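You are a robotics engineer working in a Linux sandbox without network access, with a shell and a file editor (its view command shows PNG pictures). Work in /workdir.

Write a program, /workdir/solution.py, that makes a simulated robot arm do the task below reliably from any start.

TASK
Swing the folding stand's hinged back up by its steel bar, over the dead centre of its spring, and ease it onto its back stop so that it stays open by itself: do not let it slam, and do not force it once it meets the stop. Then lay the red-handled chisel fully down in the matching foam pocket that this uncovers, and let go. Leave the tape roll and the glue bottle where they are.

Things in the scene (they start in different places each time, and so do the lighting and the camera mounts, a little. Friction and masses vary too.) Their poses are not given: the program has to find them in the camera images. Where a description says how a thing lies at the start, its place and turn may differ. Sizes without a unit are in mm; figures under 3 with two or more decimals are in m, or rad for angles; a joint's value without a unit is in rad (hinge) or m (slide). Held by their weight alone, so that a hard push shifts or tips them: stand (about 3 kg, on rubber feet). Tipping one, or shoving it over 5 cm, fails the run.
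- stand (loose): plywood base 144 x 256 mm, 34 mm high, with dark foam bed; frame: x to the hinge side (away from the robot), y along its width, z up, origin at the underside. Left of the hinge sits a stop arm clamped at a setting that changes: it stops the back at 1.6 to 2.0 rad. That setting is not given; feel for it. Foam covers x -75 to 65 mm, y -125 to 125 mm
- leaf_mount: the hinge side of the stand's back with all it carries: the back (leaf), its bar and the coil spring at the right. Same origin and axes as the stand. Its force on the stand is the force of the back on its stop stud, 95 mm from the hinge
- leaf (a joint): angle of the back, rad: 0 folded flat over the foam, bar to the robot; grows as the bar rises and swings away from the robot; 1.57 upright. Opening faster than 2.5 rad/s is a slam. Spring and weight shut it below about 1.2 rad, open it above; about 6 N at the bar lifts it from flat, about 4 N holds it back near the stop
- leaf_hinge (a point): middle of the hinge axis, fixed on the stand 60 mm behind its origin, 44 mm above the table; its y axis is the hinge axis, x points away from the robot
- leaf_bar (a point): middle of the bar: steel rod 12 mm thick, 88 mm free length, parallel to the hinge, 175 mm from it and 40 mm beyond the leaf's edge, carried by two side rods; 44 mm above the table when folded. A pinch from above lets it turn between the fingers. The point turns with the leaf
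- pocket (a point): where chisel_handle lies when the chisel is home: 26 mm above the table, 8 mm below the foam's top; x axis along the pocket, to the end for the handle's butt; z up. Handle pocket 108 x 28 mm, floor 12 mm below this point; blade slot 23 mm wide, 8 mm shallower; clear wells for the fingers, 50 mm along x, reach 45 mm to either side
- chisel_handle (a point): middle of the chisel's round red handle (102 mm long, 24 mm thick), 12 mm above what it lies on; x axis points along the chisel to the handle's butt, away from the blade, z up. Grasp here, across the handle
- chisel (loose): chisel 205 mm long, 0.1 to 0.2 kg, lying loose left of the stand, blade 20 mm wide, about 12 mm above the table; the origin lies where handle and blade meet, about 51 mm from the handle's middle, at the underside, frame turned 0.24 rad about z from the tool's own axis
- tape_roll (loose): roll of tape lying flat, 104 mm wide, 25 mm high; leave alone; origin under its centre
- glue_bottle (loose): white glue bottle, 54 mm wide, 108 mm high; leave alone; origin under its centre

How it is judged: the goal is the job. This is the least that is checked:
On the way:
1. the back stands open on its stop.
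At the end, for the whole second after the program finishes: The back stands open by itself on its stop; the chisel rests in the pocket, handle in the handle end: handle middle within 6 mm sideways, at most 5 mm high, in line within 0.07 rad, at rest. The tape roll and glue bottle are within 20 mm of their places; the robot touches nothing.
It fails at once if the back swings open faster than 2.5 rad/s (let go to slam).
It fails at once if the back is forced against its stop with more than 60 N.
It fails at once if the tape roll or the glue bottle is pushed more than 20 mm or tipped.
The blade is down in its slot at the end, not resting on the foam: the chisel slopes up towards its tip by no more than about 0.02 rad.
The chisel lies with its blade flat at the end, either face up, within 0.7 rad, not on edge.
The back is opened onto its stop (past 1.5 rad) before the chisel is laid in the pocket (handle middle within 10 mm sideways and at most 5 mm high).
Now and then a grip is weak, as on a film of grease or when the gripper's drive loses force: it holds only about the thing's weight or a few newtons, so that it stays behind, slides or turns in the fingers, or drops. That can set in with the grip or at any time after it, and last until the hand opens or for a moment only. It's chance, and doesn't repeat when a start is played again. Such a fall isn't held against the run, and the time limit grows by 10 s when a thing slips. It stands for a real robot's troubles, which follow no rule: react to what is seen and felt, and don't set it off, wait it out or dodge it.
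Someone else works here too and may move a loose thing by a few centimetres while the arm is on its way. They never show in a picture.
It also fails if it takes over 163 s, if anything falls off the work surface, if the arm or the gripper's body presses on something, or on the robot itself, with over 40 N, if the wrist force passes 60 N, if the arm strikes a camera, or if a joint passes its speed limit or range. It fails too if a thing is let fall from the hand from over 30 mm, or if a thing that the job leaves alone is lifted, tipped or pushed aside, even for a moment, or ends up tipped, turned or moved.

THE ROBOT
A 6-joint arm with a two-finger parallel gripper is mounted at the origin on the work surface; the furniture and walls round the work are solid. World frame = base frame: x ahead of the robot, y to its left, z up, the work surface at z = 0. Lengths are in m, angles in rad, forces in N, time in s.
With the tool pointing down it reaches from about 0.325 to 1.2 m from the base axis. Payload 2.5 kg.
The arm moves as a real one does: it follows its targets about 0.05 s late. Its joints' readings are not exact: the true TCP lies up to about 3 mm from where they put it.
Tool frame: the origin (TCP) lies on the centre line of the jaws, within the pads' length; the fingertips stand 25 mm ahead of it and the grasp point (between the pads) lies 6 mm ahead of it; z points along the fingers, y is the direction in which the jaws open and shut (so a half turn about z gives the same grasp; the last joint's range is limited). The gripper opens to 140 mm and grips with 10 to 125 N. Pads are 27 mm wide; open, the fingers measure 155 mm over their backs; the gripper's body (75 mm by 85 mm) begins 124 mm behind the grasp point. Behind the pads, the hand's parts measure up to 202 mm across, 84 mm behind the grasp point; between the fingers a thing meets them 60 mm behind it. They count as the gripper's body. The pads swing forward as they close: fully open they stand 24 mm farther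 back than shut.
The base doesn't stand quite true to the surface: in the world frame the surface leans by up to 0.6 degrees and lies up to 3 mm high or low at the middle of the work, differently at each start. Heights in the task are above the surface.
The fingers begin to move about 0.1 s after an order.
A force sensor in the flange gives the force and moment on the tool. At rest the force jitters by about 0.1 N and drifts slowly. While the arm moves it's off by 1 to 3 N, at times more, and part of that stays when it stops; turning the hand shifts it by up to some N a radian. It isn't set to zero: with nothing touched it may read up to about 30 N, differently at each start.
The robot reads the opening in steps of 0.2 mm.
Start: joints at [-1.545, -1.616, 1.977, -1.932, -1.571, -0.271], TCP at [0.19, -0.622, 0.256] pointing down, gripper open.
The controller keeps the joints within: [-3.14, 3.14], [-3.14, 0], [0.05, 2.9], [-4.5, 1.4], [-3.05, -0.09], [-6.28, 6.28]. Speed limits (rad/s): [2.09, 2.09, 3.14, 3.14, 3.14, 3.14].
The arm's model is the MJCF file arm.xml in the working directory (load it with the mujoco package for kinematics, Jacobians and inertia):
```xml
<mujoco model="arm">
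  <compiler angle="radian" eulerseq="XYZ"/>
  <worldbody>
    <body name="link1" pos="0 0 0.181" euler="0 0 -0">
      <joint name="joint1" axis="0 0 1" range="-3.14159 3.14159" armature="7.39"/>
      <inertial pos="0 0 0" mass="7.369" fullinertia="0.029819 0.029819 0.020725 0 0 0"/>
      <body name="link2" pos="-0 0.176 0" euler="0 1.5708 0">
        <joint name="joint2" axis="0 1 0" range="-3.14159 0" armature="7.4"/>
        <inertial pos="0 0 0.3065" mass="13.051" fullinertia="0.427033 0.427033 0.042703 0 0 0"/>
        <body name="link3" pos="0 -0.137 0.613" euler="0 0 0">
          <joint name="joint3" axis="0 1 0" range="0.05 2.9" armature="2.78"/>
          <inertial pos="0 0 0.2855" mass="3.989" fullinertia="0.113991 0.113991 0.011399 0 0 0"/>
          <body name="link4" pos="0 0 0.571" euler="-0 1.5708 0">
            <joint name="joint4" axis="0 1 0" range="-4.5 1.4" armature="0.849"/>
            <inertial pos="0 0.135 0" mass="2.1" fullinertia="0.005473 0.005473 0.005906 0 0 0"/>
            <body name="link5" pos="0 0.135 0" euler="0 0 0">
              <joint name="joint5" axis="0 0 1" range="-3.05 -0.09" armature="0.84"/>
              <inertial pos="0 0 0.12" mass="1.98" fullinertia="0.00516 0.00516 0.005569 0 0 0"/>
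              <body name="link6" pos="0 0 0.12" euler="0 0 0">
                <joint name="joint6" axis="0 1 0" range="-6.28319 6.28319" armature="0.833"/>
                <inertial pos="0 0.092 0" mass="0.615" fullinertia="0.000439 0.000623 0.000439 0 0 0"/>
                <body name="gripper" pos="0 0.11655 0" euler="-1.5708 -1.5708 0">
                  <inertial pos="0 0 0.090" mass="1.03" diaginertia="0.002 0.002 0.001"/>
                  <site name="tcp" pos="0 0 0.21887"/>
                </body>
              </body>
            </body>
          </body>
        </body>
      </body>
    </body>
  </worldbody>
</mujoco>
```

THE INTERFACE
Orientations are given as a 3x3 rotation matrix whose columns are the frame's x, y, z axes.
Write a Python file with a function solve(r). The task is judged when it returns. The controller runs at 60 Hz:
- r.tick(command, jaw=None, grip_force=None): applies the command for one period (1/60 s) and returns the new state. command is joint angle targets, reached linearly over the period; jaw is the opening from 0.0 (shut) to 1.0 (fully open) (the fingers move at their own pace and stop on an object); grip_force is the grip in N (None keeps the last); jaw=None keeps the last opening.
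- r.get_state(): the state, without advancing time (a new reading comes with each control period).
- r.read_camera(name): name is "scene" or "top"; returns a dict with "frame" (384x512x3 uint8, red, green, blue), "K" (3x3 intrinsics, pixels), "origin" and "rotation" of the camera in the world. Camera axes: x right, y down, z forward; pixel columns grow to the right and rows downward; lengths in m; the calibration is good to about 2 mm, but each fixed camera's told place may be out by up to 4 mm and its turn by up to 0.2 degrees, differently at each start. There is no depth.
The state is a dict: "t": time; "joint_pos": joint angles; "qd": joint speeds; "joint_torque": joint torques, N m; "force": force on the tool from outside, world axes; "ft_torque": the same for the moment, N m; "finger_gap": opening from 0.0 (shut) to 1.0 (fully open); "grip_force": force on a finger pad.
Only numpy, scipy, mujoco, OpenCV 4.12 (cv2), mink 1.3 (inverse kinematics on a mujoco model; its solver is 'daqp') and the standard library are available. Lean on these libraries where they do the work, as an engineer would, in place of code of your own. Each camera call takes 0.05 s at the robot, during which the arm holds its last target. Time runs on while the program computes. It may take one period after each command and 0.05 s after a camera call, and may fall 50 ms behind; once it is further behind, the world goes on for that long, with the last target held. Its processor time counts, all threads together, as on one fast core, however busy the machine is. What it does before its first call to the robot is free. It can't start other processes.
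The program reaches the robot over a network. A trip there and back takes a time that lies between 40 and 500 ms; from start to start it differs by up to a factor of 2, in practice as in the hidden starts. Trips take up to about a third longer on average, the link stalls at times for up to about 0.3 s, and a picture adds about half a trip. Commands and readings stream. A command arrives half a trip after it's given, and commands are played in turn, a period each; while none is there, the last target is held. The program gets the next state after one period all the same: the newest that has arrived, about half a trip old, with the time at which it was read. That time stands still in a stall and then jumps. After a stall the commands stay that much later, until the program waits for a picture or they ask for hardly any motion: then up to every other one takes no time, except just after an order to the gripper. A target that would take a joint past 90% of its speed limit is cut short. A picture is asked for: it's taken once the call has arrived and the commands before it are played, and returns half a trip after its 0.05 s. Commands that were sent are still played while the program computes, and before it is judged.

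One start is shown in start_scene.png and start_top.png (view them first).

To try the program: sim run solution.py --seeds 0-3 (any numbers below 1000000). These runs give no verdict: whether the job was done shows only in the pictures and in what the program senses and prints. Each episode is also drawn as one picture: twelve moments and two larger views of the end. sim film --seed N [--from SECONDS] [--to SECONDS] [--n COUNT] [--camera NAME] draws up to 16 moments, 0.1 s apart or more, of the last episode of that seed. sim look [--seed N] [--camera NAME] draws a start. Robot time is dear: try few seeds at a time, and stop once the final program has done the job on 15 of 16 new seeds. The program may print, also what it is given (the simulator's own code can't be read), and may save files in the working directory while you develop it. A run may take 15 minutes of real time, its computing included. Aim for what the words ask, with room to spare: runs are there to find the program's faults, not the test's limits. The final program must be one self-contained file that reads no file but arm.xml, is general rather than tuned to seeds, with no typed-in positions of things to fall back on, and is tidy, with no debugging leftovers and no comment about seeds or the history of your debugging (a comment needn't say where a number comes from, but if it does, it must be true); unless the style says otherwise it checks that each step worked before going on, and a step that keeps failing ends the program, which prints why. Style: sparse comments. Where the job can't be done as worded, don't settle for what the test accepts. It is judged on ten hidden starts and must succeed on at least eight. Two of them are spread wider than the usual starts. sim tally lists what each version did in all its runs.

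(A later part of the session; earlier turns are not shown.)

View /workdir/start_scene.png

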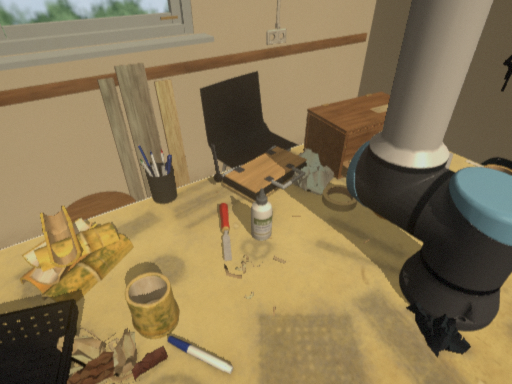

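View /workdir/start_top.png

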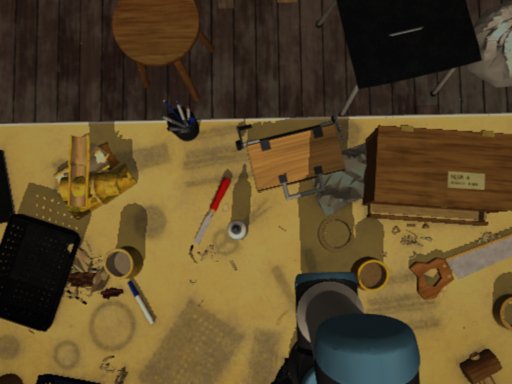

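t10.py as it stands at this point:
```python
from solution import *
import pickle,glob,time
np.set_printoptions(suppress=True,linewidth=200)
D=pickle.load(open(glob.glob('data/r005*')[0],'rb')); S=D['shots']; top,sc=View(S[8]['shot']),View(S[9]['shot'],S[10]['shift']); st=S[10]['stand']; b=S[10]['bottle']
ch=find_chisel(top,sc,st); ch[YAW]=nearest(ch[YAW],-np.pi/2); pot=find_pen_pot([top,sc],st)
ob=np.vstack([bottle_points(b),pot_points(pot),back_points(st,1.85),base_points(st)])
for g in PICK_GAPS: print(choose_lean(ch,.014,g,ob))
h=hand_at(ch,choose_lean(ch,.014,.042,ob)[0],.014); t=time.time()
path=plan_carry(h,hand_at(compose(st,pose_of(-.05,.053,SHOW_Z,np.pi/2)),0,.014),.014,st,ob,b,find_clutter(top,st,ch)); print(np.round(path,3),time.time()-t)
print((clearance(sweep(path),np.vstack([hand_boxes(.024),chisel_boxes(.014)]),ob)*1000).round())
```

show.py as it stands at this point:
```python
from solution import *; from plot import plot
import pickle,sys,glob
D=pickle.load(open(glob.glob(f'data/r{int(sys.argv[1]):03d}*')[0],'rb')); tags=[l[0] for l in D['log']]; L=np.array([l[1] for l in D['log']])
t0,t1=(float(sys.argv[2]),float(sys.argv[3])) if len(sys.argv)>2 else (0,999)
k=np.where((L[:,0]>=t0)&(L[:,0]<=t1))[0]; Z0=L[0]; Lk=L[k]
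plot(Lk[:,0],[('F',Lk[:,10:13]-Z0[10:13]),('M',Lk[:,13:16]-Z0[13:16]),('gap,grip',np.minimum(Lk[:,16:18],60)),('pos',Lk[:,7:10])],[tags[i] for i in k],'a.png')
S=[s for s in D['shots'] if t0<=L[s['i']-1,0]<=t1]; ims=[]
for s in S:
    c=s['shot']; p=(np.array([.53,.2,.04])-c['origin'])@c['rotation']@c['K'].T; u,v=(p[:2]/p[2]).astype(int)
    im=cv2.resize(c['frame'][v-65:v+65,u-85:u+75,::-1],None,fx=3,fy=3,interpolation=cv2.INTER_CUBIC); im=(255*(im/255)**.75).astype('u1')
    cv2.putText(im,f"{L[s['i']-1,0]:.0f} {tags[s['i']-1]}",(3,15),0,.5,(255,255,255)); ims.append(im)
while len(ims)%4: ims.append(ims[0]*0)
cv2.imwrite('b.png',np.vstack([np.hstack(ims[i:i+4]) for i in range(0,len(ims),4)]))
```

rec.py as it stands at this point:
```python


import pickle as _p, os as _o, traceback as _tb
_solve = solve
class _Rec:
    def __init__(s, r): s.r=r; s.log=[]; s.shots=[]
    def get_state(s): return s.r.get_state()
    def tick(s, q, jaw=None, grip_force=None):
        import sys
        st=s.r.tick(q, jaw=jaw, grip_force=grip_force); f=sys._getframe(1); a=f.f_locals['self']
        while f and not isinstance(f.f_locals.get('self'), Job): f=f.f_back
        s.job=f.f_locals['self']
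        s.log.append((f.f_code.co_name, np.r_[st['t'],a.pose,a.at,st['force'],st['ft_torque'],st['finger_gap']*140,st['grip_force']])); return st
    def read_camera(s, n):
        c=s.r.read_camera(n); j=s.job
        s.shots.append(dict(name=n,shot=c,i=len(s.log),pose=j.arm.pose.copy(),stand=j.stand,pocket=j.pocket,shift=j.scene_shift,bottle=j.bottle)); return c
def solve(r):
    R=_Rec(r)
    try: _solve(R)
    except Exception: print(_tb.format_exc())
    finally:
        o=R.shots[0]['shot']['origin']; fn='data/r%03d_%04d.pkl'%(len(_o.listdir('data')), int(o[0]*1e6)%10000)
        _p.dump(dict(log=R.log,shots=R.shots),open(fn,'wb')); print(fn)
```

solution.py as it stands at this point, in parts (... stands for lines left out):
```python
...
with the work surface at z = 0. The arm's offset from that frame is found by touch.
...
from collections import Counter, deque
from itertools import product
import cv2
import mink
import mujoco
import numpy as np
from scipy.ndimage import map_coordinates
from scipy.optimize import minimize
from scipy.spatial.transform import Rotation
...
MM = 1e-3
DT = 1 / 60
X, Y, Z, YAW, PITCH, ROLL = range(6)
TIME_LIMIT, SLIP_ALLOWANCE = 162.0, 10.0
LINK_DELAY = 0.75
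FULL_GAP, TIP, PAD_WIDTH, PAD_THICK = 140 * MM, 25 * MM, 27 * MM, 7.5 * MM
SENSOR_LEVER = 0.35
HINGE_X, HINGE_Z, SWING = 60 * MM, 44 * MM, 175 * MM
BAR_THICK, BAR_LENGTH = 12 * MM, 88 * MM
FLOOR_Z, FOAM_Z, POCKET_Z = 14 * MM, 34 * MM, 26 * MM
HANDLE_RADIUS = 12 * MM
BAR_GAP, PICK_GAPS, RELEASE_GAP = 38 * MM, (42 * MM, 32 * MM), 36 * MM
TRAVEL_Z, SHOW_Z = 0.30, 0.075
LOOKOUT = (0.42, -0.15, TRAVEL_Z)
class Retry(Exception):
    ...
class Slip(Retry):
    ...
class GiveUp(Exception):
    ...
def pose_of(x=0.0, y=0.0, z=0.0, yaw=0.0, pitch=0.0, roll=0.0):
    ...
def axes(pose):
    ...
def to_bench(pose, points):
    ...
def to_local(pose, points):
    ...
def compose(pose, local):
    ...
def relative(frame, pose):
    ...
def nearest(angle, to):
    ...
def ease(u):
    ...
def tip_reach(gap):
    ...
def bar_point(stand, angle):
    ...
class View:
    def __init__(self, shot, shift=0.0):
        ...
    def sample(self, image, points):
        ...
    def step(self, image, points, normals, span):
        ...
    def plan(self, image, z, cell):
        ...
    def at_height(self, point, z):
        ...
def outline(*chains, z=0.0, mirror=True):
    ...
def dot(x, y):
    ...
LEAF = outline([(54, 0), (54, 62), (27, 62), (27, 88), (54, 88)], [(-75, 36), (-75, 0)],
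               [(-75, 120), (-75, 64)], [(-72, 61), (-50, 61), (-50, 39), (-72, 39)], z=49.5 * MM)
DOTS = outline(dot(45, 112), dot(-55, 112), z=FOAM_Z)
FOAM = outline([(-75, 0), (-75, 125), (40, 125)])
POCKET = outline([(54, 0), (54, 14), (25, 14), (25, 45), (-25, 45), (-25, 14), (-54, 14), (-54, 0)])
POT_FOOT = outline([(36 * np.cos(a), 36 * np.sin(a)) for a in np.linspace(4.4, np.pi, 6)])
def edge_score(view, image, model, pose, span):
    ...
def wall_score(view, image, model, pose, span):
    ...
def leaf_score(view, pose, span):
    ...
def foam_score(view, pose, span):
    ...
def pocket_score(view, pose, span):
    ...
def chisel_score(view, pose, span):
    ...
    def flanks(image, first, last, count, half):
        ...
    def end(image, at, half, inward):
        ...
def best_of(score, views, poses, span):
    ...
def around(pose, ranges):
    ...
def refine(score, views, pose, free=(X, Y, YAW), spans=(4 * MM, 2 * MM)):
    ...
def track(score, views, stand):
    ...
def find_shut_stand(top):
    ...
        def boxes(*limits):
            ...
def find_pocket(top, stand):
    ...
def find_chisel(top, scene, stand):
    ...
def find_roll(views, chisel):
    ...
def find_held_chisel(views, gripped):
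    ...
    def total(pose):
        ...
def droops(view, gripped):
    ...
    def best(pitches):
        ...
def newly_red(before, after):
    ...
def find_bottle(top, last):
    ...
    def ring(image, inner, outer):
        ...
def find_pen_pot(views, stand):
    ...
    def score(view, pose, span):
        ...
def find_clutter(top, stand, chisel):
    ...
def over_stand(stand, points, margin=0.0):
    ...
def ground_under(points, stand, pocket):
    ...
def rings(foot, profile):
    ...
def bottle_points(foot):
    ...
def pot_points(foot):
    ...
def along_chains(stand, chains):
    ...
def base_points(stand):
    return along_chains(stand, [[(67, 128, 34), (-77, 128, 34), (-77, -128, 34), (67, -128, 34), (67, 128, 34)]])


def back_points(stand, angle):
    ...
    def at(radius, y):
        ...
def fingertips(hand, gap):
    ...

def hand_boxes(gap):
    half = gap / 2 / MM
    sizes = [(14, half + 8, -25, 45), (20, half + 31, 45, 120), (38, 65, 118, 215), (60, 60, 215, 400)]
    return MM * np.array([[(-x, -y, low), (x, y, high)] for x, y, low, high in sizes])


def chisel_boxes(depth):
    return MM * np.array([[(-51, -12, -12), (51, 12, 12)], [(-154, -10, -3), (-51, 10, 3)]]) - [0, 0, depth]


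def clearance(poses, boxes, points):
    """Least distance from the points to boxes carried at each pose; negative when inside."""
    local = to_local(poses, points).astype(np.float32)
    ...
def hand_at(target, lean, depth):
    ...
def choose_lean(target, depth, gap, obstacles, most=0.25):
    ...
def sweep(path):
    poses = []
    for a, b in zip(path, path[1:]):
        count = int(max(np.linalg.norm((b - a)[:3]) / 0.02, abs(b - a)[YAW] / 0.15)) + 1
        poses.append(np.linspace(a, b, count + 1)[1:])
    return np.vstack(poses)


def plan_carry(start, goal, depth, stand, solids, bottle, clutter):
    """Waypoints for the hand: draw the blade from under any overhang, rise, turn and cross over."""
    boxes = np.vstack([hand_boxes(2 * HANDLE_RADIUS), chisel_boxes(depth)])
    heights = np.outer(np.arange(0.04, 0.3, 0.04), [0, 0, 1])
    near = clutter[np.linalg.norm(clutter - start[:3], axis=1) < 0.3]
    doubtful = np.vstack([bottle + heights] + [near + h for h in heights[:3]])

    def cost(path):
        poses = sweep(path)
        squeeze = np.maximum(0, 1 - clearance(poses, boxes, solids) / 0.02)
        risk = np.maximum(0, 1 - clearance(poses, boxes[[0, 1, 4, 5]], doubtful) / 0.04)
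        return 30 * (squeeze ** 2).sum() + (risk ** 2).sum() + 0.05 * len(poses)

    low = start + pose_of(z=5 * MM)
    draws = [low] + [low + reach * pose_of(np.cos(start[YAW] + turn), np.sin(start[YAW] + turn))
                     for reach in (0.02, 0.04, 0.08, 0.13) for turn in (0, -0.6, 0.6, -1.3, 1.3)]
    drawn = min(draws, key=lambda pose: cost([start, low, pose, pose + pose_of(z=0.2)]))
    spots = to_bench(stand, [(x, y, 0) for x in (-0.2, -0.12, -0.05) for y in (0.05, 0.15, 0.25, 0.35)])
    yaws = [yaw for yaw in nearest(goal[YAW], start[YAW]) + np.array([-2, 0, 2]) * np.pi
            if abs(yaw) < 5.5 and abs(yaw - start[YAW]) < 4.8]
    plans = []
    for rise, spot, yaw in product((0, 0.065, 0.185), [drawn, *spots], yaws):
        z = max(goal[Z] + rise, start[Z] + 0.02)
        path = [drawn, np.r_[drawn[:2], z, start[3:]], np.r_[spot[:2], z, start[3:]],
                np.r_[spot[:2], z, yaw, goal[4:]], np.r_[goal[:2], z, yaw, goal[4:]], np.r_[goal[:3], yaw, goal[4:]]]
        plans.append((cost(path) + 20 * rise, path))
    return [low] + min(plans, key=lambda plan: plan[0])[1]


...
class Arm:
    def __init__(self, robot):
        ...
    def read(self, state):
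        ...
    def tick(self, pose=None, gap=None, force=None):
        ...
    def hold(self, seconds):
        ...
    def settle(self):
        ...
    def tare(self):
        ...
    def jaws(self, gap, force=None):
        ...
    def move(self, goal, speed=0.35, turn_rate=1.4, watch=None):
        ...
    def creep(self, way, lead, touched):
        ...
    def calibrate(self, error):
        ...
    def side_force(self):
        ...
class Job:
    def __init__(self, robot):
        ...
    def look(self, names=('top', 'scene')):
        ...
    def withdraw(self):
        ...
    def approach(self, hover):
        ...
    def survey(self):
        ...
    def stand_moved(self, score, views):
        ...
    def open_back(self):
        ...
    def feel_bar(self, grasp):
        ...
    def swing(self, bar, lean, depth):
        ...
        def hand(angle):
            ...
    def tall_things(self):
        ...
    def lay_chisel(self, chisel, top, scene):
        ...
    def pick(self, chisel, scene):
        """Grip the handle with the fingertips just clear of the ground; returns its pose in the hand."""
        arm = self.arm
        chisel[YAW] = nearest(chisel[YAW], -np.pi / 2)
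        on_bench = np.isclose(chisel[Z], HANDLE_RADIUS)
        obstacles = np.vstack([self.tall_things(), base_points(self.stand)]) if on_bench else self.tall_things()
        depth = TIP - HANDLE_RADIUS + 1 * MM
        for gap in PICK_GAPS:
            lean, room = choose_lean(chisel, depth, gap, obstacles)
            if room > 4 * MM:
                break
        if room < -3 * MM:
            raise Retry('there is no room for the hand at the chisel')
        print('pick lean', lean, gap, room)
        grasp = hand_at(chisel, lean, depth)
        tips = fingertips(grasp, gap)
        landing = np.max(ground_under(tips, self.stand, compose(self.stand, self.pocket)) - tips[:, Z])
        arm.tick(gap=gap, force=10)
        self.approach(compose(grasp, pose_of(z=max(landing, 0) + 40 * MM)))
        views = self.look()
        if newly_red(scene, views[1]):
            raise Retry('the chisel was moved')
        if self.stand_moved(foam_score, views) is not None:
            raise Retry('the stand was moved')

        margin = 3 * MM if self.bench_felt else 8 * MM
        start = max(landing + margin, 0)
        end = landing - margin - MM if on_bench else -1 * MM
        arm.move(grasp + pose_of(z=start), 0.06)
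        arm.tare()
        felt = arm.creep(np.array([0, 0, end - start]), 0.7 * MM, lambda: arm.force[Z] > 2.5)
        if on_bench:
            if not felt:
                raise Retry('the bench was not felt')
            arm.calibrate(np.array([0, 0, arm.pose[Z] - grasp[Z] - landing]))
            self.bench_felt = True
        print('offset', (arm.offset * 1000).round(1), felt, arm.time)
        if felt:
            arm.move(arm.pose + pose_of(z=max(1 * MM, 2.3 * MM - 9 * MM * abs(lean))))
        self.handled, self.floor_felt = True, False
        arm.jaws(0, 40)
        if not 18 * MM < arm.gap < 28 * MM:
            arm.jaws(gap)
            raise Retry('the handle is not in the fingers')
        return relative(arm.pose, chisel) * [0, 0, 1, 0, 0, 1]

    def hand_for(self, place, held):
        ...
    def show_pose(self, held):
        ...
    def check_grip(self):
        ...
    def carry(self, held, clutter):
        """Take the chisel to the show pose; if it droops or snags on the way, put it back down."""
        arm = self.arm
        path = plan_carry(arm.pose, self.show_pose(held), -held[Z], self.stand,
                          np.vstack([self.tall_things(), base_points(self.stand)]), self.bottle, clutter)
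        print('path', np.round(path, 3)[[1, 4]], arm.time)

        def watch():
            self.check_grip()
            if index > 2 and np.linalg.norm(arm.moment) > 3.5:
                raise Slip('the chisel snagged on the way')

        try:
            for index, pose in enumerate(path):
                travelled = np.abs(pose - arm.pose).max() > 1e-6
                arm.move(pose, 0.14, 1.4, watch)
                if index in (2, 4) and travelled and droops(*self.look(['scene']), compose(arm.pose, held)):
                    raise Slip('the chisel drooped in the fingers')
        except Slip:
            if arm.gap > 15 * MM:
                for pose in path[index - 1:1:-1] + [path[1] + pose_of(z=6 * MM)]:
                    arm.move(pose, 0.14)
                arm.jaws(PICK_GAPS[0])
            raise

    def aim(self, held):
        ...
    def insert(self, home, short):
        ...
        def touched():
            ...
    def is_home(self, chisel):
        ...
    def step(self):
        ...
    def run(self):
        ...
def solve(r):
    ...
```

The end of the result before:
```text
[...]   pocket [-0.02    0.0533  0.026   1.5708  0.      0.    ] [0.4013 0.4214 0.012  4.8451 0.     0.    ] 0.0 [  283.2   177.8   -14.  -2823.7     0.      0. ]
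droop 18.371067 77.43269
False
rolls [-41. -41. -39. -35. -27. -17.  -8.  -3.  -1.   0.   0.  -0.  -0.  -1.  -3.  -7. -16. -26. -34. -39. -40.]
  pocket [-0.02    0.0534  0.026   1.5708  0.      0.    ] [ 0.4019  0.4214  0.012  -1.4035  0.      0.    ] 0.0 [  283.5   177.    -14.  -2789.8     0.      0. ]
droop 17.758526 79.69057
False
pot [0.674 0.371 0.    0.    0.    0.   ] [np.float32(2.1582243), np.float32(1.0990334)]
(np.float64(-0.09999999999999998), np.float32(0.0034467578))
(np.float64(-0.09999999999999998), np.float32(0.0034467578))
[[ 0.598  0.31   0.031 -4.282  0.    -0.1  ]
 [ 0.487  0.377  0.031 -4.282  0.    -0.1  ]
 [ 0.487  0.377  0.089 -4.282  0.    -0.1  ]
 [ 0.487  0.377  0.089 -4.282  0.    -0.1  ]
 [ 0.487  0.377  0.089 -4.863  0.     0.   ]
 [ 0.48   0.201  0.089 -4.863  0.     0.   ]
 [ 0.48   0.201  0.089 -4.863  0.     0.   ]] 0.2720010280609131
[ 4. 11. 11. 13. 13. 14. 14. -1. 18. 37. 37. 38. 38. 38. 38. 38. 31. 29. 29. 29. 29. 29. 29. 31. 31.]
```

```bash
cd /workdir; python - <<'E'
s=open('solution.py').read()
def rep(a,b):
    global s
    assert s.count(a)==1,(a,s.count(a)); s=s.replace(a,b)
def between(a,b,new):
    global s
    i=s.index(a); j=s.index(b,i) if b else len(s); s=s[:i]+new+s[j:]
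rep("    return along_chains(stand, [[(67, 128, 34), (-77, 128, 34), (-77, -128, 34), (67, -128, 34), (67, 128, 34)]])",
"""    corners = [(50, 128), (-77, 128), (-77, -128), (70, -128), (70, 133), (50, 133)]
    return along_chains(stand, [[(x, y, z) for x, y in corners] for z in (14, 34)])""")
rep("(0.02, 0.04, 0.08, 0.13) for turn in (0, -0.6, 0.6, -1.3, 1.3)]","(0.025, 0.05, 0.09, 0.13, 0.17) for turn in (0, -0.25, 0.25, -0.6, 0.6, -1.3, 1.3)]")
rep("def sweep",'''def choose_grasp(chisel, obstacles):
    """The hand pose and opening for the pick: on the handle's middle unless that is cramped."""
    options = []
    for gap, shift in product(PICK_GAPS, np.array([0, 4, -4, 8, -8, 25]) * MM):
        target, depth = compose(chisel, pose_of(shift)), TIP - HANDLE_RADIUS + 1 * MM
        lean, room = choose_lean(target, depth, gap, obstacles)
        merit = min(room, 8 * MM) - 0.25 * abs(shift) + 0.2 * gap
        options.append((merit, room, hand_at(target, lean, depth), gap))
    _, room, grasp, gap = max(options, key=lambda option: option[0])
    print('grasp', room, gap, relative(chisel, grasp).round(3))
    if room < -3 * MM:
        raise Retry('there is no room for the hand at the chisel')
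    return grasp, gap


def sweep''')
between("        depth = TIP - HANDLE_RADIUS + 1 * MM\n        for gap","        tips = fingertips(grasp","        grasp, gap = choose_grasp(chisel, obstacles)\n")
rep("9 * MM * abs(lean))))","9 * MM * abs(grasp[ROLL]))))")
rep("relative(arm.pose, chisel) * [0, 0, 1, 0, 0, 1]","relative(arm.pose, chisel) * [1, 0, 1, 0, 0, 1]")
rep('''def chisel_boxes(depth):
    return MM * np.array([[(-51, -12, -12), (51, 12, 12)], [(-154, -10, -3), (-51, 10, 3)]]) - [0, 0, depth]''','''def chisel_boxes(held):
    return MM * np.array([[(-51, -12, -12), (51, 12, 12)], [(-154, -10, -6), (-51, 10, 3)]]) + held[:3]''')
rep("def plan_carry(start, goal, depth,","def plan_carry(start, goal, held,"); rep("chisel_boxes(depth)","chisel_boxes(held)")
rep("self.show_pose(held), -held[Z], self.stand","self.show_pose(held), held, self.stand")
open('solution.py','w').write(s)
s=open('t10.py').read()
s=s[:s.index('for g in')]+'''h,g=choose_grasp(ch,ob); t=time.time(); held=relative(h,ch)
path=plan_carry(h,hand_at(compose(st,pose_of(-.05,.053,SHOW_Z,np.pi/2)),0,.014),held,st,ob,b,find_clutter(top,st,ch)); print(np.round(path,3),time.time()-t)
print((clearance(sweep(path),np.vstack([hand_boxes(.024),chisel_boxes(held)]),ob)*1000).round())
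'''
open('t10.py','w').write(s)
E
python t10.py; cat solution.py rec.py > dev.py; sim run dev.py --seeds 23
```

```text
pot [0.674 0.371 0.    0.    0.    0.   ] [np.float32(2.1582243), np.float32(1.0990334)]
grasp 0.007548375 0.042 [ 0.004  0.002  0.014  0.     0.    -0.15 ]
[[ 0.596  0.314  0.031 -4.282  0.    -0.15 ]
 [ 0.525  0.468  0.031 -4.282  0.    -0.15 ]
 [ 0.525  0.468  0.089 -4.282  0.    -0.15 ]
 [ 0.441  0.407  0.089 -4.282  0.    -0.15 ]
 [ 0.441  0.407  0.089 -4.863  0.     0.   ]
 [ 0.48   0.201  0.089 -4.863  0.     0.   ]
 [ 0.48   0.201  0.089 -4.863  0.     0.   ]] 0.36269664764404297
[ 0.  0.  0.  0.  0.  8. 21. 30. 42. 35. 34. 42. 39. 38. 41. 35. 34. 34. 34. 35. 37. 19. 22. 28. 34. 30. 29. 29. 29. 29. 29. 30. 31. 31.]
seed 23: ran (94.85 s, 3.23 s of it while the program computed)
  peaks (forces smoothed over 0.04 s; joint_speed as a share of its limit): {'wrist_N': 17.1, 'joint_speed': 0.59}; upsets: ['stand was moved 27 mm at 5.8 s']
  printed:
    scores 76.32354 28.05573
    pot [0.675 0.371 0.    0.    0.    0.   ] [np.float32(2.125917), np.float32(0.9884691)]
    stand [ 0.5183  0.1142  0.     -0.1512  0.      0.    ] False bottle [0.363 0.24  0.   ] 1.825
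    stand change [-1.  27.4  0.  -1.9  0.   0. ]
    8 s: the stand was moved
    scores 88.46965 33.229485
    stand [ 0.5216  0.1411  0.     -0.1522  0.      0.    ] False bottle [0.363 0.24  0.   ] 13.2667
    stand change [-0.1  0.2  0.   0.2  0.   0. ]
    offset [-0.7  3.   0. ] 34.4833
    the back met its stop at 1.85 rad
    scores 24.086498 169.94312
    stand [ 0.522   0.1414  0.     -0.1506  0.      0.    ] True bottle [0.363 0.24  0.   ] 49.575
    pocket [-0.02    0.0526  0.026   1.5708  0.      0.    ]
    rolls [ 1.  2.  2.  2.  1.  1.  0.  0.  0.  0.  0. -1. -2. -3. -5. -7. -6. -4.
     -3. -2. -0.]
    chisel [0.5996 0.311  0.012  2.0019 0.     0.    ]
    home error [126.6 -71.3 -14.  581.7   0.    0. ]
    grasp 0.00762232 0.042 [ 0.004  0.002  0.014  0.     0.    -0.15 ]
    stand change [-0.1 -0.1  0.   1.6  0.   0. ]
    offset [-0.7  3.   3.4] True 63.0833
    path [[ 0.525  0.468  0.034 -4.281  0.    -0.15 ]
     [ 0.441  0.407  0.092 -4.863  0.    -0.18 ]] 64.2417
    droop 13.374919 67.51607
    droop 13.098888 60.634342
    held [  1.8   0.    0.1  -0.5 -17.9   0. ] 60.0 57.0
    stand change [ 0.1 -0.1  0.  -0.   0.   0. ]
    insert 0.5 0 [-1.1  1.6 10.6] [ 0.73  0.34 -0.  ] 86.7
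    scores 23.998808 169.33047
    stand [ 0.5221  0.1414  0.     -0.1504  0.      0.    ] True bottle [0.363 0.24  0.   ] 92.6417
    rolls [-24. -24. -22. -18. -14. -11.  -9.  -8.  -6.  -4.   0.   4.   6.   3.
      -6.  -9.  -7.  -9. -14. -18. -22.]
    chisel [0.5105 0.1995 0.0291 1.4109 0.012  0.    ]
    home error [ 3.   0.1  3.1 -9.5 12.   0. ]
    done: the back is open and the chisel is in its pocket
    data/r008_1164.pkl
seed 23 drawn, picture: /workdir/pics/film_9_23.png
1 run
```

```bash
cd /workdir; python show.py 8 56 200
```

View /workdir/a.png

View /workdir/b.png

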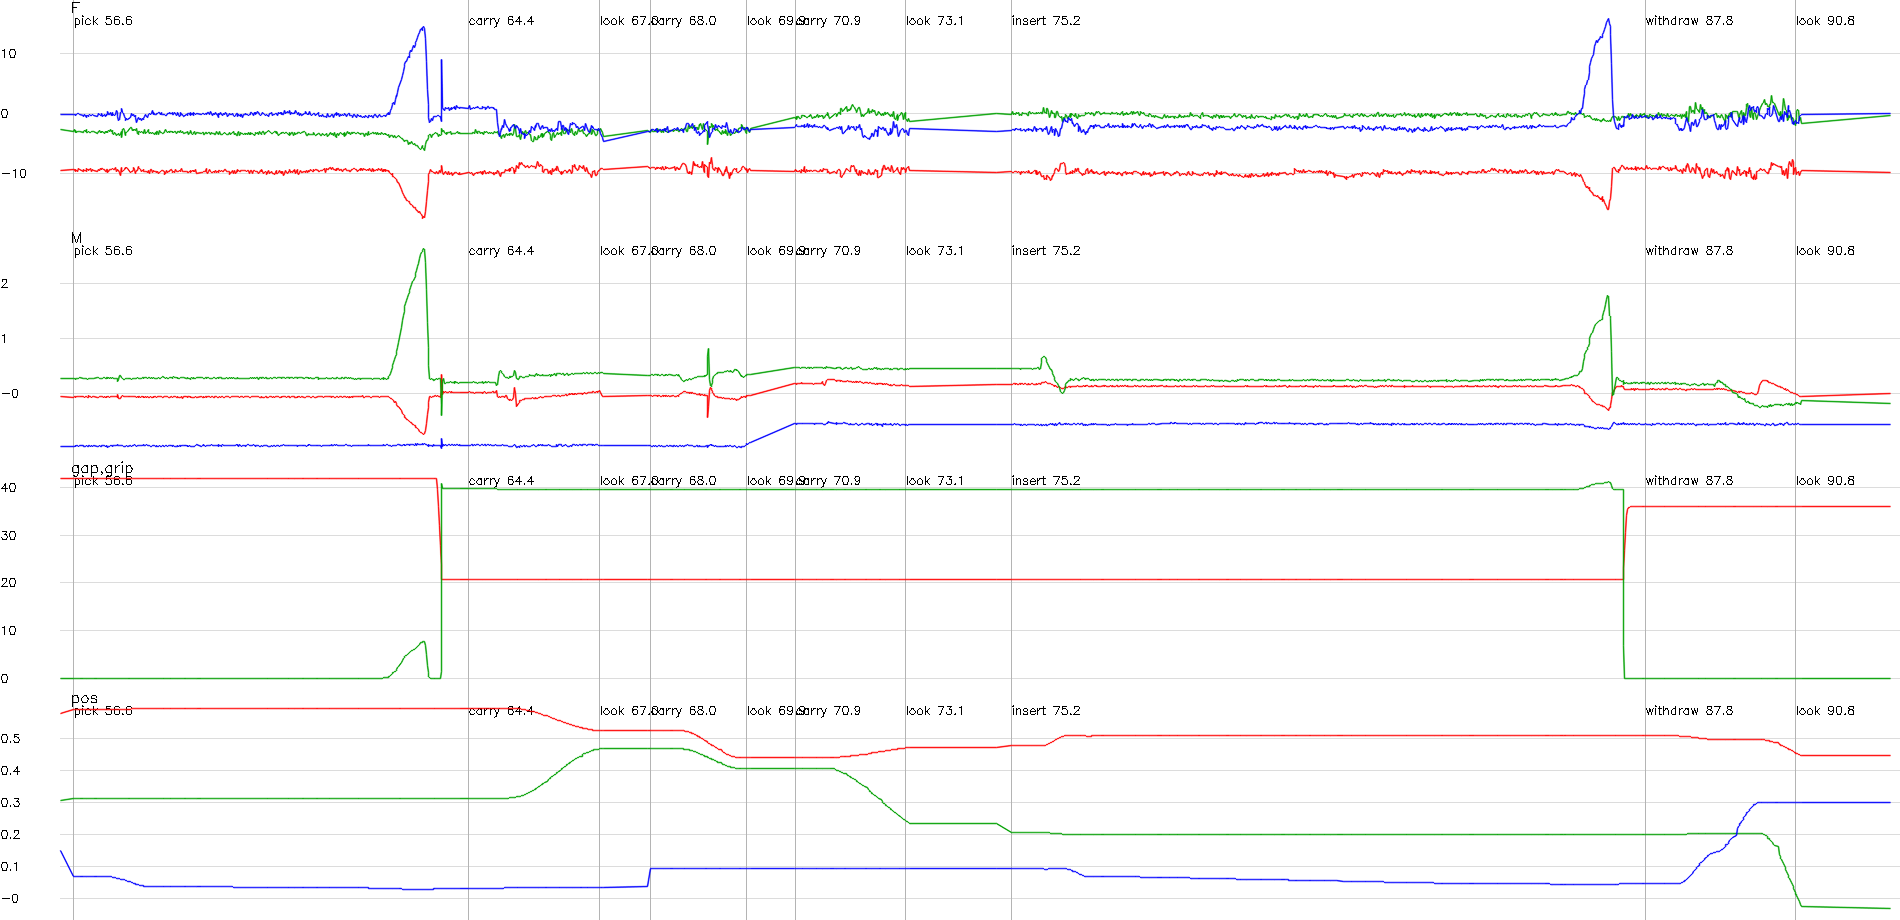

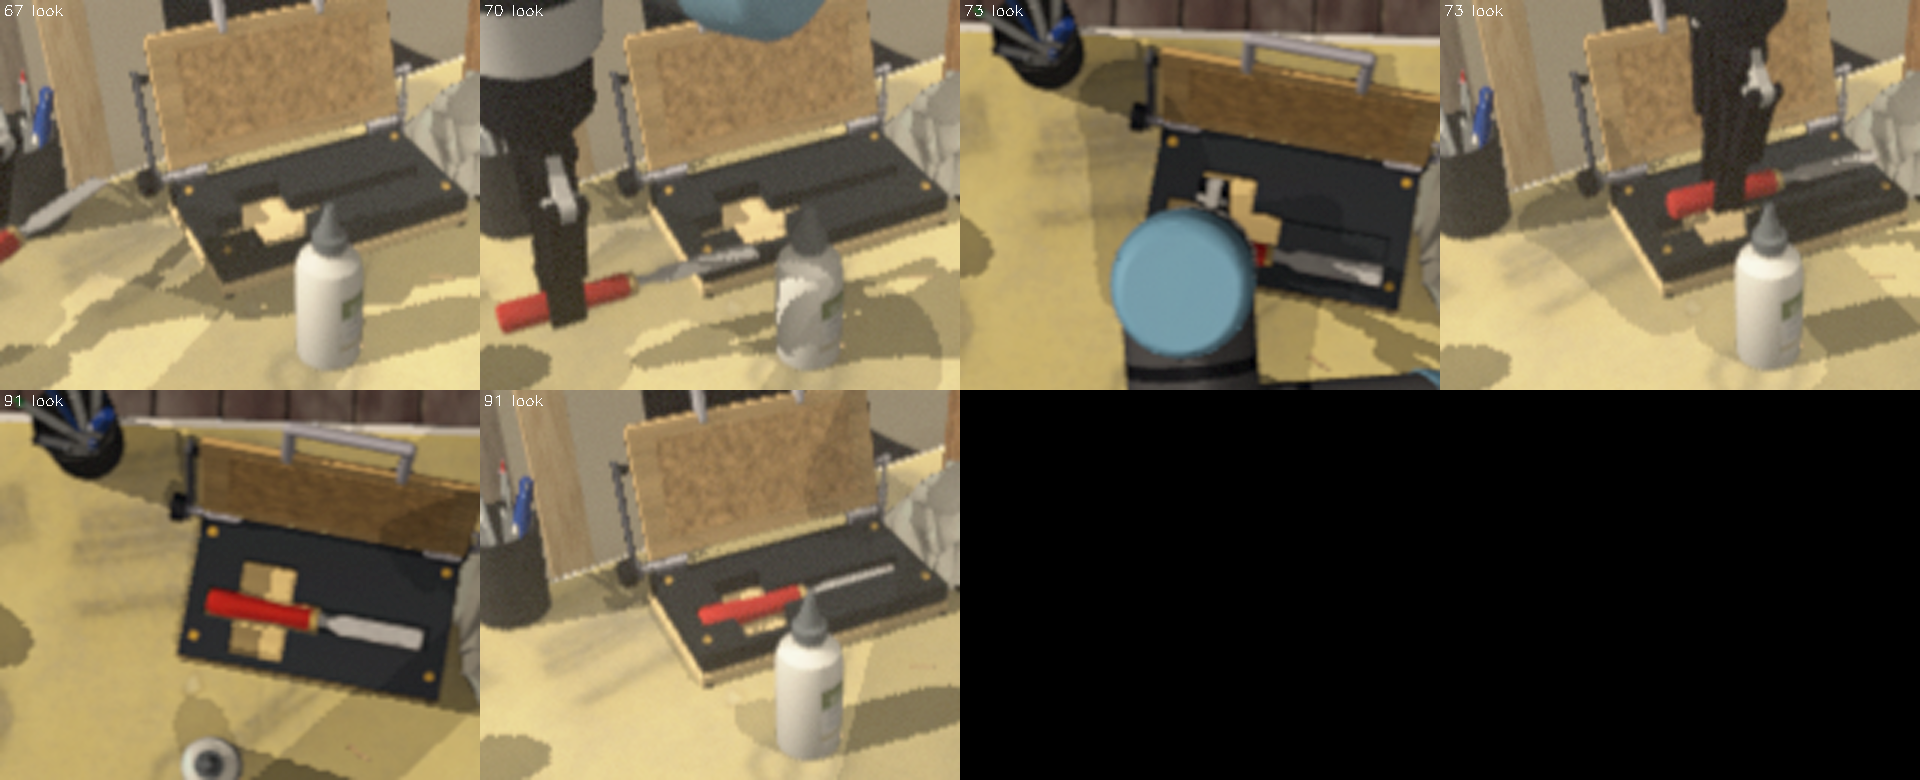

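```bash
cd /workdir; sed -i 's/np.linalg.norm(arm.moment) > 3.5/np.linalg.norm(arm.side_force()) > 9/' solution.py; sed -i "s/^import pickle as _p/np.set_printoptions(suppress=True,linewidth=200)\nimport pickle as _p/" rec.py; cat solution.py rec.py > dev.py; (sim run dev.py --seeds 11; sim run dev.py --seeds 15; sim run dev.py --seeds 30-33) | grep -v -e ' pot \[' -e 'scores' -e '^ *\[ '
```

```text
seed 11: ran (85.43 s, 2.74 s of it while the program computed)
  peaks (forces smoothed over 0.04 s; joint_speed as a share of its limit): {'wrist_N': 27.08, 'joint_speed': 0.75}
  printed:
    stand [0.4966 0.2141 0.     0.0183 0.     0.    ] False bottle [0.315 0.183 0.   ] 1.9083
    stand change [-0.1  0.1  0.  -0.7  0.   0. ]
    offset [5.9 2.4 0. ] 22.6833
    the back met its stop at 1.73 rad
    stand [0.496  0.2144 0.     0.0151 0.     0.    ] True bottle [0.315 0.183 0.   ] 36.675
    pocket [-0.0204  0.0526  0.026   1.5708  0.      0.    ]
    rolls [-62. -59. -52. -43. -32. -20. -10.  -4.  -1.  -0.   0.  -0.  -2.  -5. -11. -22. -35. -48. -56. -60. -62.]
    chisel [0.3997 0.3905 0.012  2.894  0.     0.    ]
    home error [ 125.    73.3  -14.  1308.1    0.     0. ]
    grasp 0.020846149 0.042 [0.    0.    0.014 0.    0.    0.   ]
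    stand change [0.  0.1 0.  2.5 0.  0. ]
    offset [ 5.9  2.4 -2.7] True 54.8083
    path [[ 0.398  0.48   0.031 -3.389  0.     0.   ]
    droop 80.27319 96.54239
    droop 17.699322 84.314316
    held [ 0.6  0.  -0.4 -0.   1.9 -0. ] 118.0 117.0
    stand change [-0.6  0.3  0.   5.6  0.   0. ]
    insert 1.3 0 [-0.2  2.1  8.1] [ 0.66  0.15 -0.01] 77.1667
    stand [0.496  0.2144 0.     0.0152 0.     0.    ] True bottle [0.315 0.183 0.   ] 83.2083
    rolls [-25. -27. -25. -21. -16. -10.  -7.  -5.  -4.  -2.   0.   3.   3.   1.  -6. -16. -16. -18. -19. -19. -21.]
    chisel [ 0.4741  0.2688  0.029   1.5874 -0.008   0.    ]
    home error [ 2.2  0.6  3.   1.4 -8.   0. ]
    done: the back is open and the chisel is in its pocket
    data/r009_5584.pkl
seed 11 drawn, picture: /workdir/pics/film_10_11.png
1 run
seed 15: ran (81.19 s, 2.42 s of it while the program computed)
  peaks (forces smoothed over 0.04 s; joint_speed as a share of its limit): {'wrist_N': 16.02, 'joint_speed': 0.54}
  printed:
    stand [ 0.534   0.0538  0.     -0.1806  0.      0.    ] False bottle [0.354 0.186 0.   ] 1.675
    stand change [-0.4 -0.2  0.  -3.4  0.   0. ]
    offset [ 2.  -2.2  0. ] 21.025
    the back met its stop at 1.82 rad
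    stand [ 0.5338  0.0541  0.     -0.185   0.      0.    ] True bottle [0.354 0.186 0.   ] 35.2917
    pocket [-0.0201  0.0535  0.026   1.5708  0.      0.    ]
    rolls [-41. -40. -39. -34. -26. -16.  -7.  -2.   0.   0.   0.  -0.  -0.  -1.  -3.  -8. -17. -27. -35. -39. -41.]
    chisel [0.4006 0.4241 0.012  4.8517 0.     0.    ]
    home error [  285.7   179.    -14.  -2817.2     0.      0. ]
    grasp 0.15810613 0.042 [0.    0.    0.014 0.    0.    0.   ]
    stand change [-0.2 -0.   0.  -1.5  0.   0. ]
    offset [ 2.  -2.2  0.5] True 49.8333
    path [[ 0.401  0.424  0.031 -1.431  0.     0.   ]
    droop 17.088621 77.4559
    droop 19.153568 95.00925
    held [  1.7  -0.   -0.1   0.  -83.2  -0. ] 128.0 68.0
    stand change [-0.3  0.2  0.  -2.5  0.   0. ]
    insert 1.2 0 [-1.3  2.7  8.2] [0.98 0.38 0.04] 73.3417
    stand [ 0.5338  0.0541  0.     -0.1855  0.      0.    ] True bottle [0.354 0.186 0.   ] 79.1167
    rolls [-50. -49. -44. -36. -27. -20. -15. -12.  -9.  -5.   0.   4.   5.  -4. -21. -22. -24. -30. -37. -43. -47.]
    chisel [ 0.5242  0.1122  0.031   1.3898 -0.0211  0.    ]
    home error [  1.9   0.1   5.    4.5 -21.1  -0. ]
    done: the back is open and the chisel is in its pocket
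    data/r010_8839.pkl
seed 15 drawn, picture: /workdir/pics/film_11_15.png
1 run
seed 30: ran (84.54 s, 2.81 s of it while the program computed)
  peaks (forces smoothed over 0.04 s; joint_speed as a share of its limit): {'wrist_N': 21.06, 'joint_speed': 0.5}
  printed:
    stand [0.588  0.1007 0.     0.1059 0.     0.    ] False bottle [0.357 0.261 0.   ] 1.8833
    stand change [-0.3  0.   0.  -2.9  0.   0. ]
    offset [4.8 3.  0. ] 23.175
    the back met its stop at 1.71 rad
    stand [0.5883 0.1004 0.     0.1043 0.     0.    ] True bottle [0.357 0.261 0.   ] 36.9417
    pocket [-0.0203  0.0538  0.026   1.5708  0.      0.    ]
    rolls [-81. -81. -81. -79. -73. -62. -44. -24.  -9.  -2.   0.  -0.  -0.  -1.  -1.  -4. -12. -27. -48. -67. -78.]
    chisel [ 0.4769  0.3648  0.012  -0.6884  0.      0.    ]
    home error [  220.8    62.9   -14.  -2363.6     0.      0. ]
    grasp 0.07781429 0.042 [0.    0.    0.014 0.    0.    0.   ]
    stand change [ 0.1  0.1  0.  -0.7  0.   0. ]
    offset [ 4.8  3.  -0.6] True 53.4667
    path [[ 0.477  0.365  0.031 -0.688  0.     0.   ]
    droop 46.233494 60.42642
    droop 22.112076 100.34053
    held [ -2.7  -0.   -0.6   0.  -74.    0. ] 115.0 62.0
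    stand change [-0.   0.1  0.   0.2  0.   0. ]
    insert 3.4 0 [0.2 2.4 8.6] [0.84 0.06 0.01] 76.4917
    stand [0.5883 0.1004 0.     0.1051 0.     0.    ] True bottle [0.357 0.261 0.   ] 82.4083
    rolls [-33. -35. -33. -29. -24. -19. -16. -14. -10.  -5.   0.   4.   4.  -2. -16. -28. -22. -20. -20. -24. -29.]
    chisel [ 0.5614  0.1527  0.0307  1.685  -0.0027  0.    ]
    home error [ 1.1  1.   4.7  9.1 -2.7  0. ]
    done: the back is open and the chisel is in its pocket
    data/r012_0135.pkl
seed 31: ran (88.28 s, 3.38 s of it while the program computed)
  peaks (forces smoothed over 0.04 s; joint_speed as a share of its limit): {'wrist_N': 20.63, 'joint_speed': 0.48}; upsets: ['stand was moved 18 mm at 6.2 s']
  printed:
    stand [0.572  0.1209 0.     0.0115 0.     0.    ] False bottle [0.342 0.228 0.   ] 1.85
    stand change [ 0.6 18.5  0.   0.1  0.   0. ]
    8 s: the stand was moved
    stand [0.5722 0.1396 0.     0.0098 0.     0.    ] False bottle [0.342 0.228 0.   ] 12.9417
    stand change [-0.1 -0.1  0.   0.1  0.   0. ]
    offset [-4.1 -1.4  0. ] 30.525
    the back met its stop at 1.86 rad
    stand [0.5734 0.1393 0.     0.0116 0.     0.    ] True bottle [0.342 0.228 0.   ] 45.325
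    pocket [-0.0208  0.0539  0.026   1.5708  0.      0.    ]
    rolls [-44. -42. -43. -47. -50. -50. -43. -28. -14.  -4.   0.  -1.  -5. -11. -17. -25. -33. -42. -48. -50. -48.]
    chisel [0.551  0.3572 0.012  4.3414 0.     0.    ]
    home error [ 164.3   -1.   -14.  2759.     0.     0. ]
    grasp 0.014000895 0.042 [0.    0.    0.014 0.    0.    0.   ]
    stand change [ 0.3 -0.2  0.  -2.5  0.   0. ]
    offset [-4.1 -1.4  4. ] True 56.9
    path [[ 0.53   0.343  0.031 -1.942  0.     0.   ]
    droop 10.767008 87.92566
    droop 8.011132 68.33239
    held [ 0.1 -0.   1.8  0.  16.3  0. ] 131.0 115.0
    stand change [ 0.5 -0.5  0.  -2.7  0.   0. ]
    insert -0.1 0 [-0.5  2.5  8. ] [0.95 0.05 0.03] 80.2
    stand [0.5734 0.1393 0.     0.0119 0.     0.    ] True bottle [0.342 0.228 0.   ] 86.0667
    rolls [-50. -49. -36. -25. -16. -12. -12. -12. -10.  -5.   0.   6.   9.   4. -11. -21. -25. -33. -37. -44. -48.]
    chisel [0.553  0.1937 0.0281 1.5884 0.0105 0.    ]
    home error [ 0.8 -1.1  2.1  5.8 10.5  0. ]
    done: the back is open and the chisel is in its pocket
    data/r011_8786.pkl
seed 32: ran (110.07 s, 3.64 s of it while the program computed)
  peaks (forces smoothed over 0.04 s; joint_speed as a share of its limit): {'wrist_N': 17.77, 'joint_speed': 0.72}
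  printed:
    stand [0.5594 0.0965 0.     0.0101 0.     0.    ] False bottle [0.384 0.258 0.   ] 1.7833
    stand change [-0.1 -0.2  0.  -3.2  0.   0. ]
    offset [ 0.1 -6.1  0. ] 21.625
    the back met its stop at 1.92 rad
    stand [0.56   0.0963 0.     0.0057 0.     0.    ] True bottle [0.384 0.258 0.   ] 37.0833
    pocket [-0.0204  0.053   0.026   1.5708  0.      0.    ]
    rolls [-86. -73. -53. -30. -14.  -5.  -2.  -1.  -1.  -1.   0.  -1.  -7. -20. -41. -63. -79. -88. -92. -93. -91.]
    chisel [0.4212 0.4183 0.012  2.4916 0.     0.    ]
    home error [269.7 116.6 -14.  915.2   0.    0. ]
    grasp 0.081954785 0.042 [0.    0.    0.014 0.    0.    0.   ]
    stand change [-0. -0.  0.  0.  0.  0.]
    offset [ 0.1 -6.1  2.5] True 51.5167
    path [[ 0.421  0.418  0.031 -3.792  0.     0.   ]
    droop 24.65822 41.949383
    63 s: the chisel snagged on the way
    stand [0.56   0.0962 0.     0.0055 0.     0.    ] True bottle [0.384 0.258 0.   ] 68.7833
    rolls [-72. -55. -37. -22. -12.  -6.  -4.  -3.  -2.  -1.   0.  -2. -11. -27. -47. -67. -81. -89. -92. -90. -84.]
    chisel [0.4234 0.4219 0.012  2.3064 0.     0.    ]
    home error [273.5 114.5 -14.  730.1   0.    0. ]
    grasp 0.08814963 0.042 [0.    0.    0.014 0.    0.    0.   ]
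    stand change [0.  0.1 0.  0.3 0.  0. ]
    offset [ 0.1 -6.1  2.5] True 80.075
    path [[ 0.423  0.422  0.031 -3.977  0.     0.   ]
    droop 28.738998 90.64142
    droop 14.875776 109.98987
    held [-0.7 -0.  -0.2 -0.   1.8 -0. ] 141.0 141.0
    stand change [-0.1 -0.1  0.   0.5  0.   0. ]
    insert 1.1 0 [0.2 1.4 8.1] [ 0.81 -0.06 -0.03] 101.7917
    stand [0.56   0.0962 0.     0.0055 0.     0.    ] True bottle [0.384 0.258 0.   ] 107.8833
    rolls [-44. -46. -43. -39. -32. -26. -21. -17. -13.  -7.   0.   6.   7.  -1. -19. -29. -21. -21. -25. -33. -40.]
    chisel [0.5392 0.1503 0.0301 1.5704 0.0046 0.    ]
    home error [ 1.2  0.1  4.1 -5.9  4.6 -0. ]
    done: the back is open and the chisel is in its pocket
    data/r014_9926.pkl
seed 33: ran (96.68 s, 3.43 s of it while the program computed)
  peaks (forces smoothed over 0.04 s; joint_speed as a share of its limit): {'wrist_N': 32.43, 'joint_speed': 0.5}; upsets: ['stand was moved 18 mm at 6.5 s']
  printed:
    stand [ 0.5304  0.1741  0.     -0.0667  0.      0.    ] False bottle [0.303 0.297 0.   ] 1.8333
    stand change [17.7  4.1  0.  -1.5  0.   0. ]
    8 s: the stand was moved
    stand [ 0.5486  0.177   0.     -0.0657  0.      0.    ] False bottle [0.303 0.297 0.   ] 13.5083
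    stand change [-0.4  0.2  0.  -0.1  0.   0. ]
    offset [0.  0.4 0. ] 34.625
    the back met its stop at 1.97 rad
    stand [ 0.5482  0.1768  0.     -0.0657  0.      0.    ] True bottle [0.303 0.297 0.   ] 50.5417
    pocket [-0.0205  0.0534  0.026   1.5708  0.      0.    ]
    rolls [-44. -53. -59. -60. -54. -44. -33. -22. -11.  -3.   0.  -1.  -4.  -8. -13. -20. -28. -34. -38. -38. -39.]
    chisel [ 0.3779  0.2299  0.012  -1.5502  0.      0.    ]
    home error [  -11.5   153.    -14.  -3055.2     0.      0. ]
    grasp 0.026377244 0.042 [0.    0.    0.014 0.    0.    0.   ]
    stand change [0.1 0.  0.  0.3 0.  0. ]
    offset [0.  0.4 0.7] True 65.1667
    path [[ 0.378  0.23   0.031 -1.55   0.     0.   ]
    droop 6.7260594 62.79517
    droop 11.052369 88.24121
    held [  0.3  -0.    1.2  -0.  -11.4   0. ] 149.0 147.0
    stand change [-0.3 -0.   0.   2.8  0.   0. ]
    insert -0.3 0 [0.2 1.2 6.1] [ 0.58  0.14 -0.03] 88.4167
    stand [ 0.5482  0.1767  0.     -0.0655  0.      0.    ] True bottle [0.303 0.297 0.   ] 94.4667
    rolls [-46. -48. -45. -38. -30. -23. -18. -15. -11.  -6.   0.   6.   8.   3. -14. -23. -19. -22. -28. -36. -42.]
    chisel [0.5304 0.2332 0.0286 1.5069 0.0178 0.    ]
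    home error [ 1.8  1.   2.6  1.6 17.8  0. ]
    done: the back is open and the chisel is in its pocket
    data/r013_3963.pkl
seed 30 drawn, picture: /workdir/pics/film_15_30.png
seed 31 drawn, picture: /workdir/pics/film_15_31.png
seed 32 drawn, picture: /workdir/pics/film_15_32.png
seed 33 drawn, picture: /workdir/pics/film_15_33.png
4 run
```

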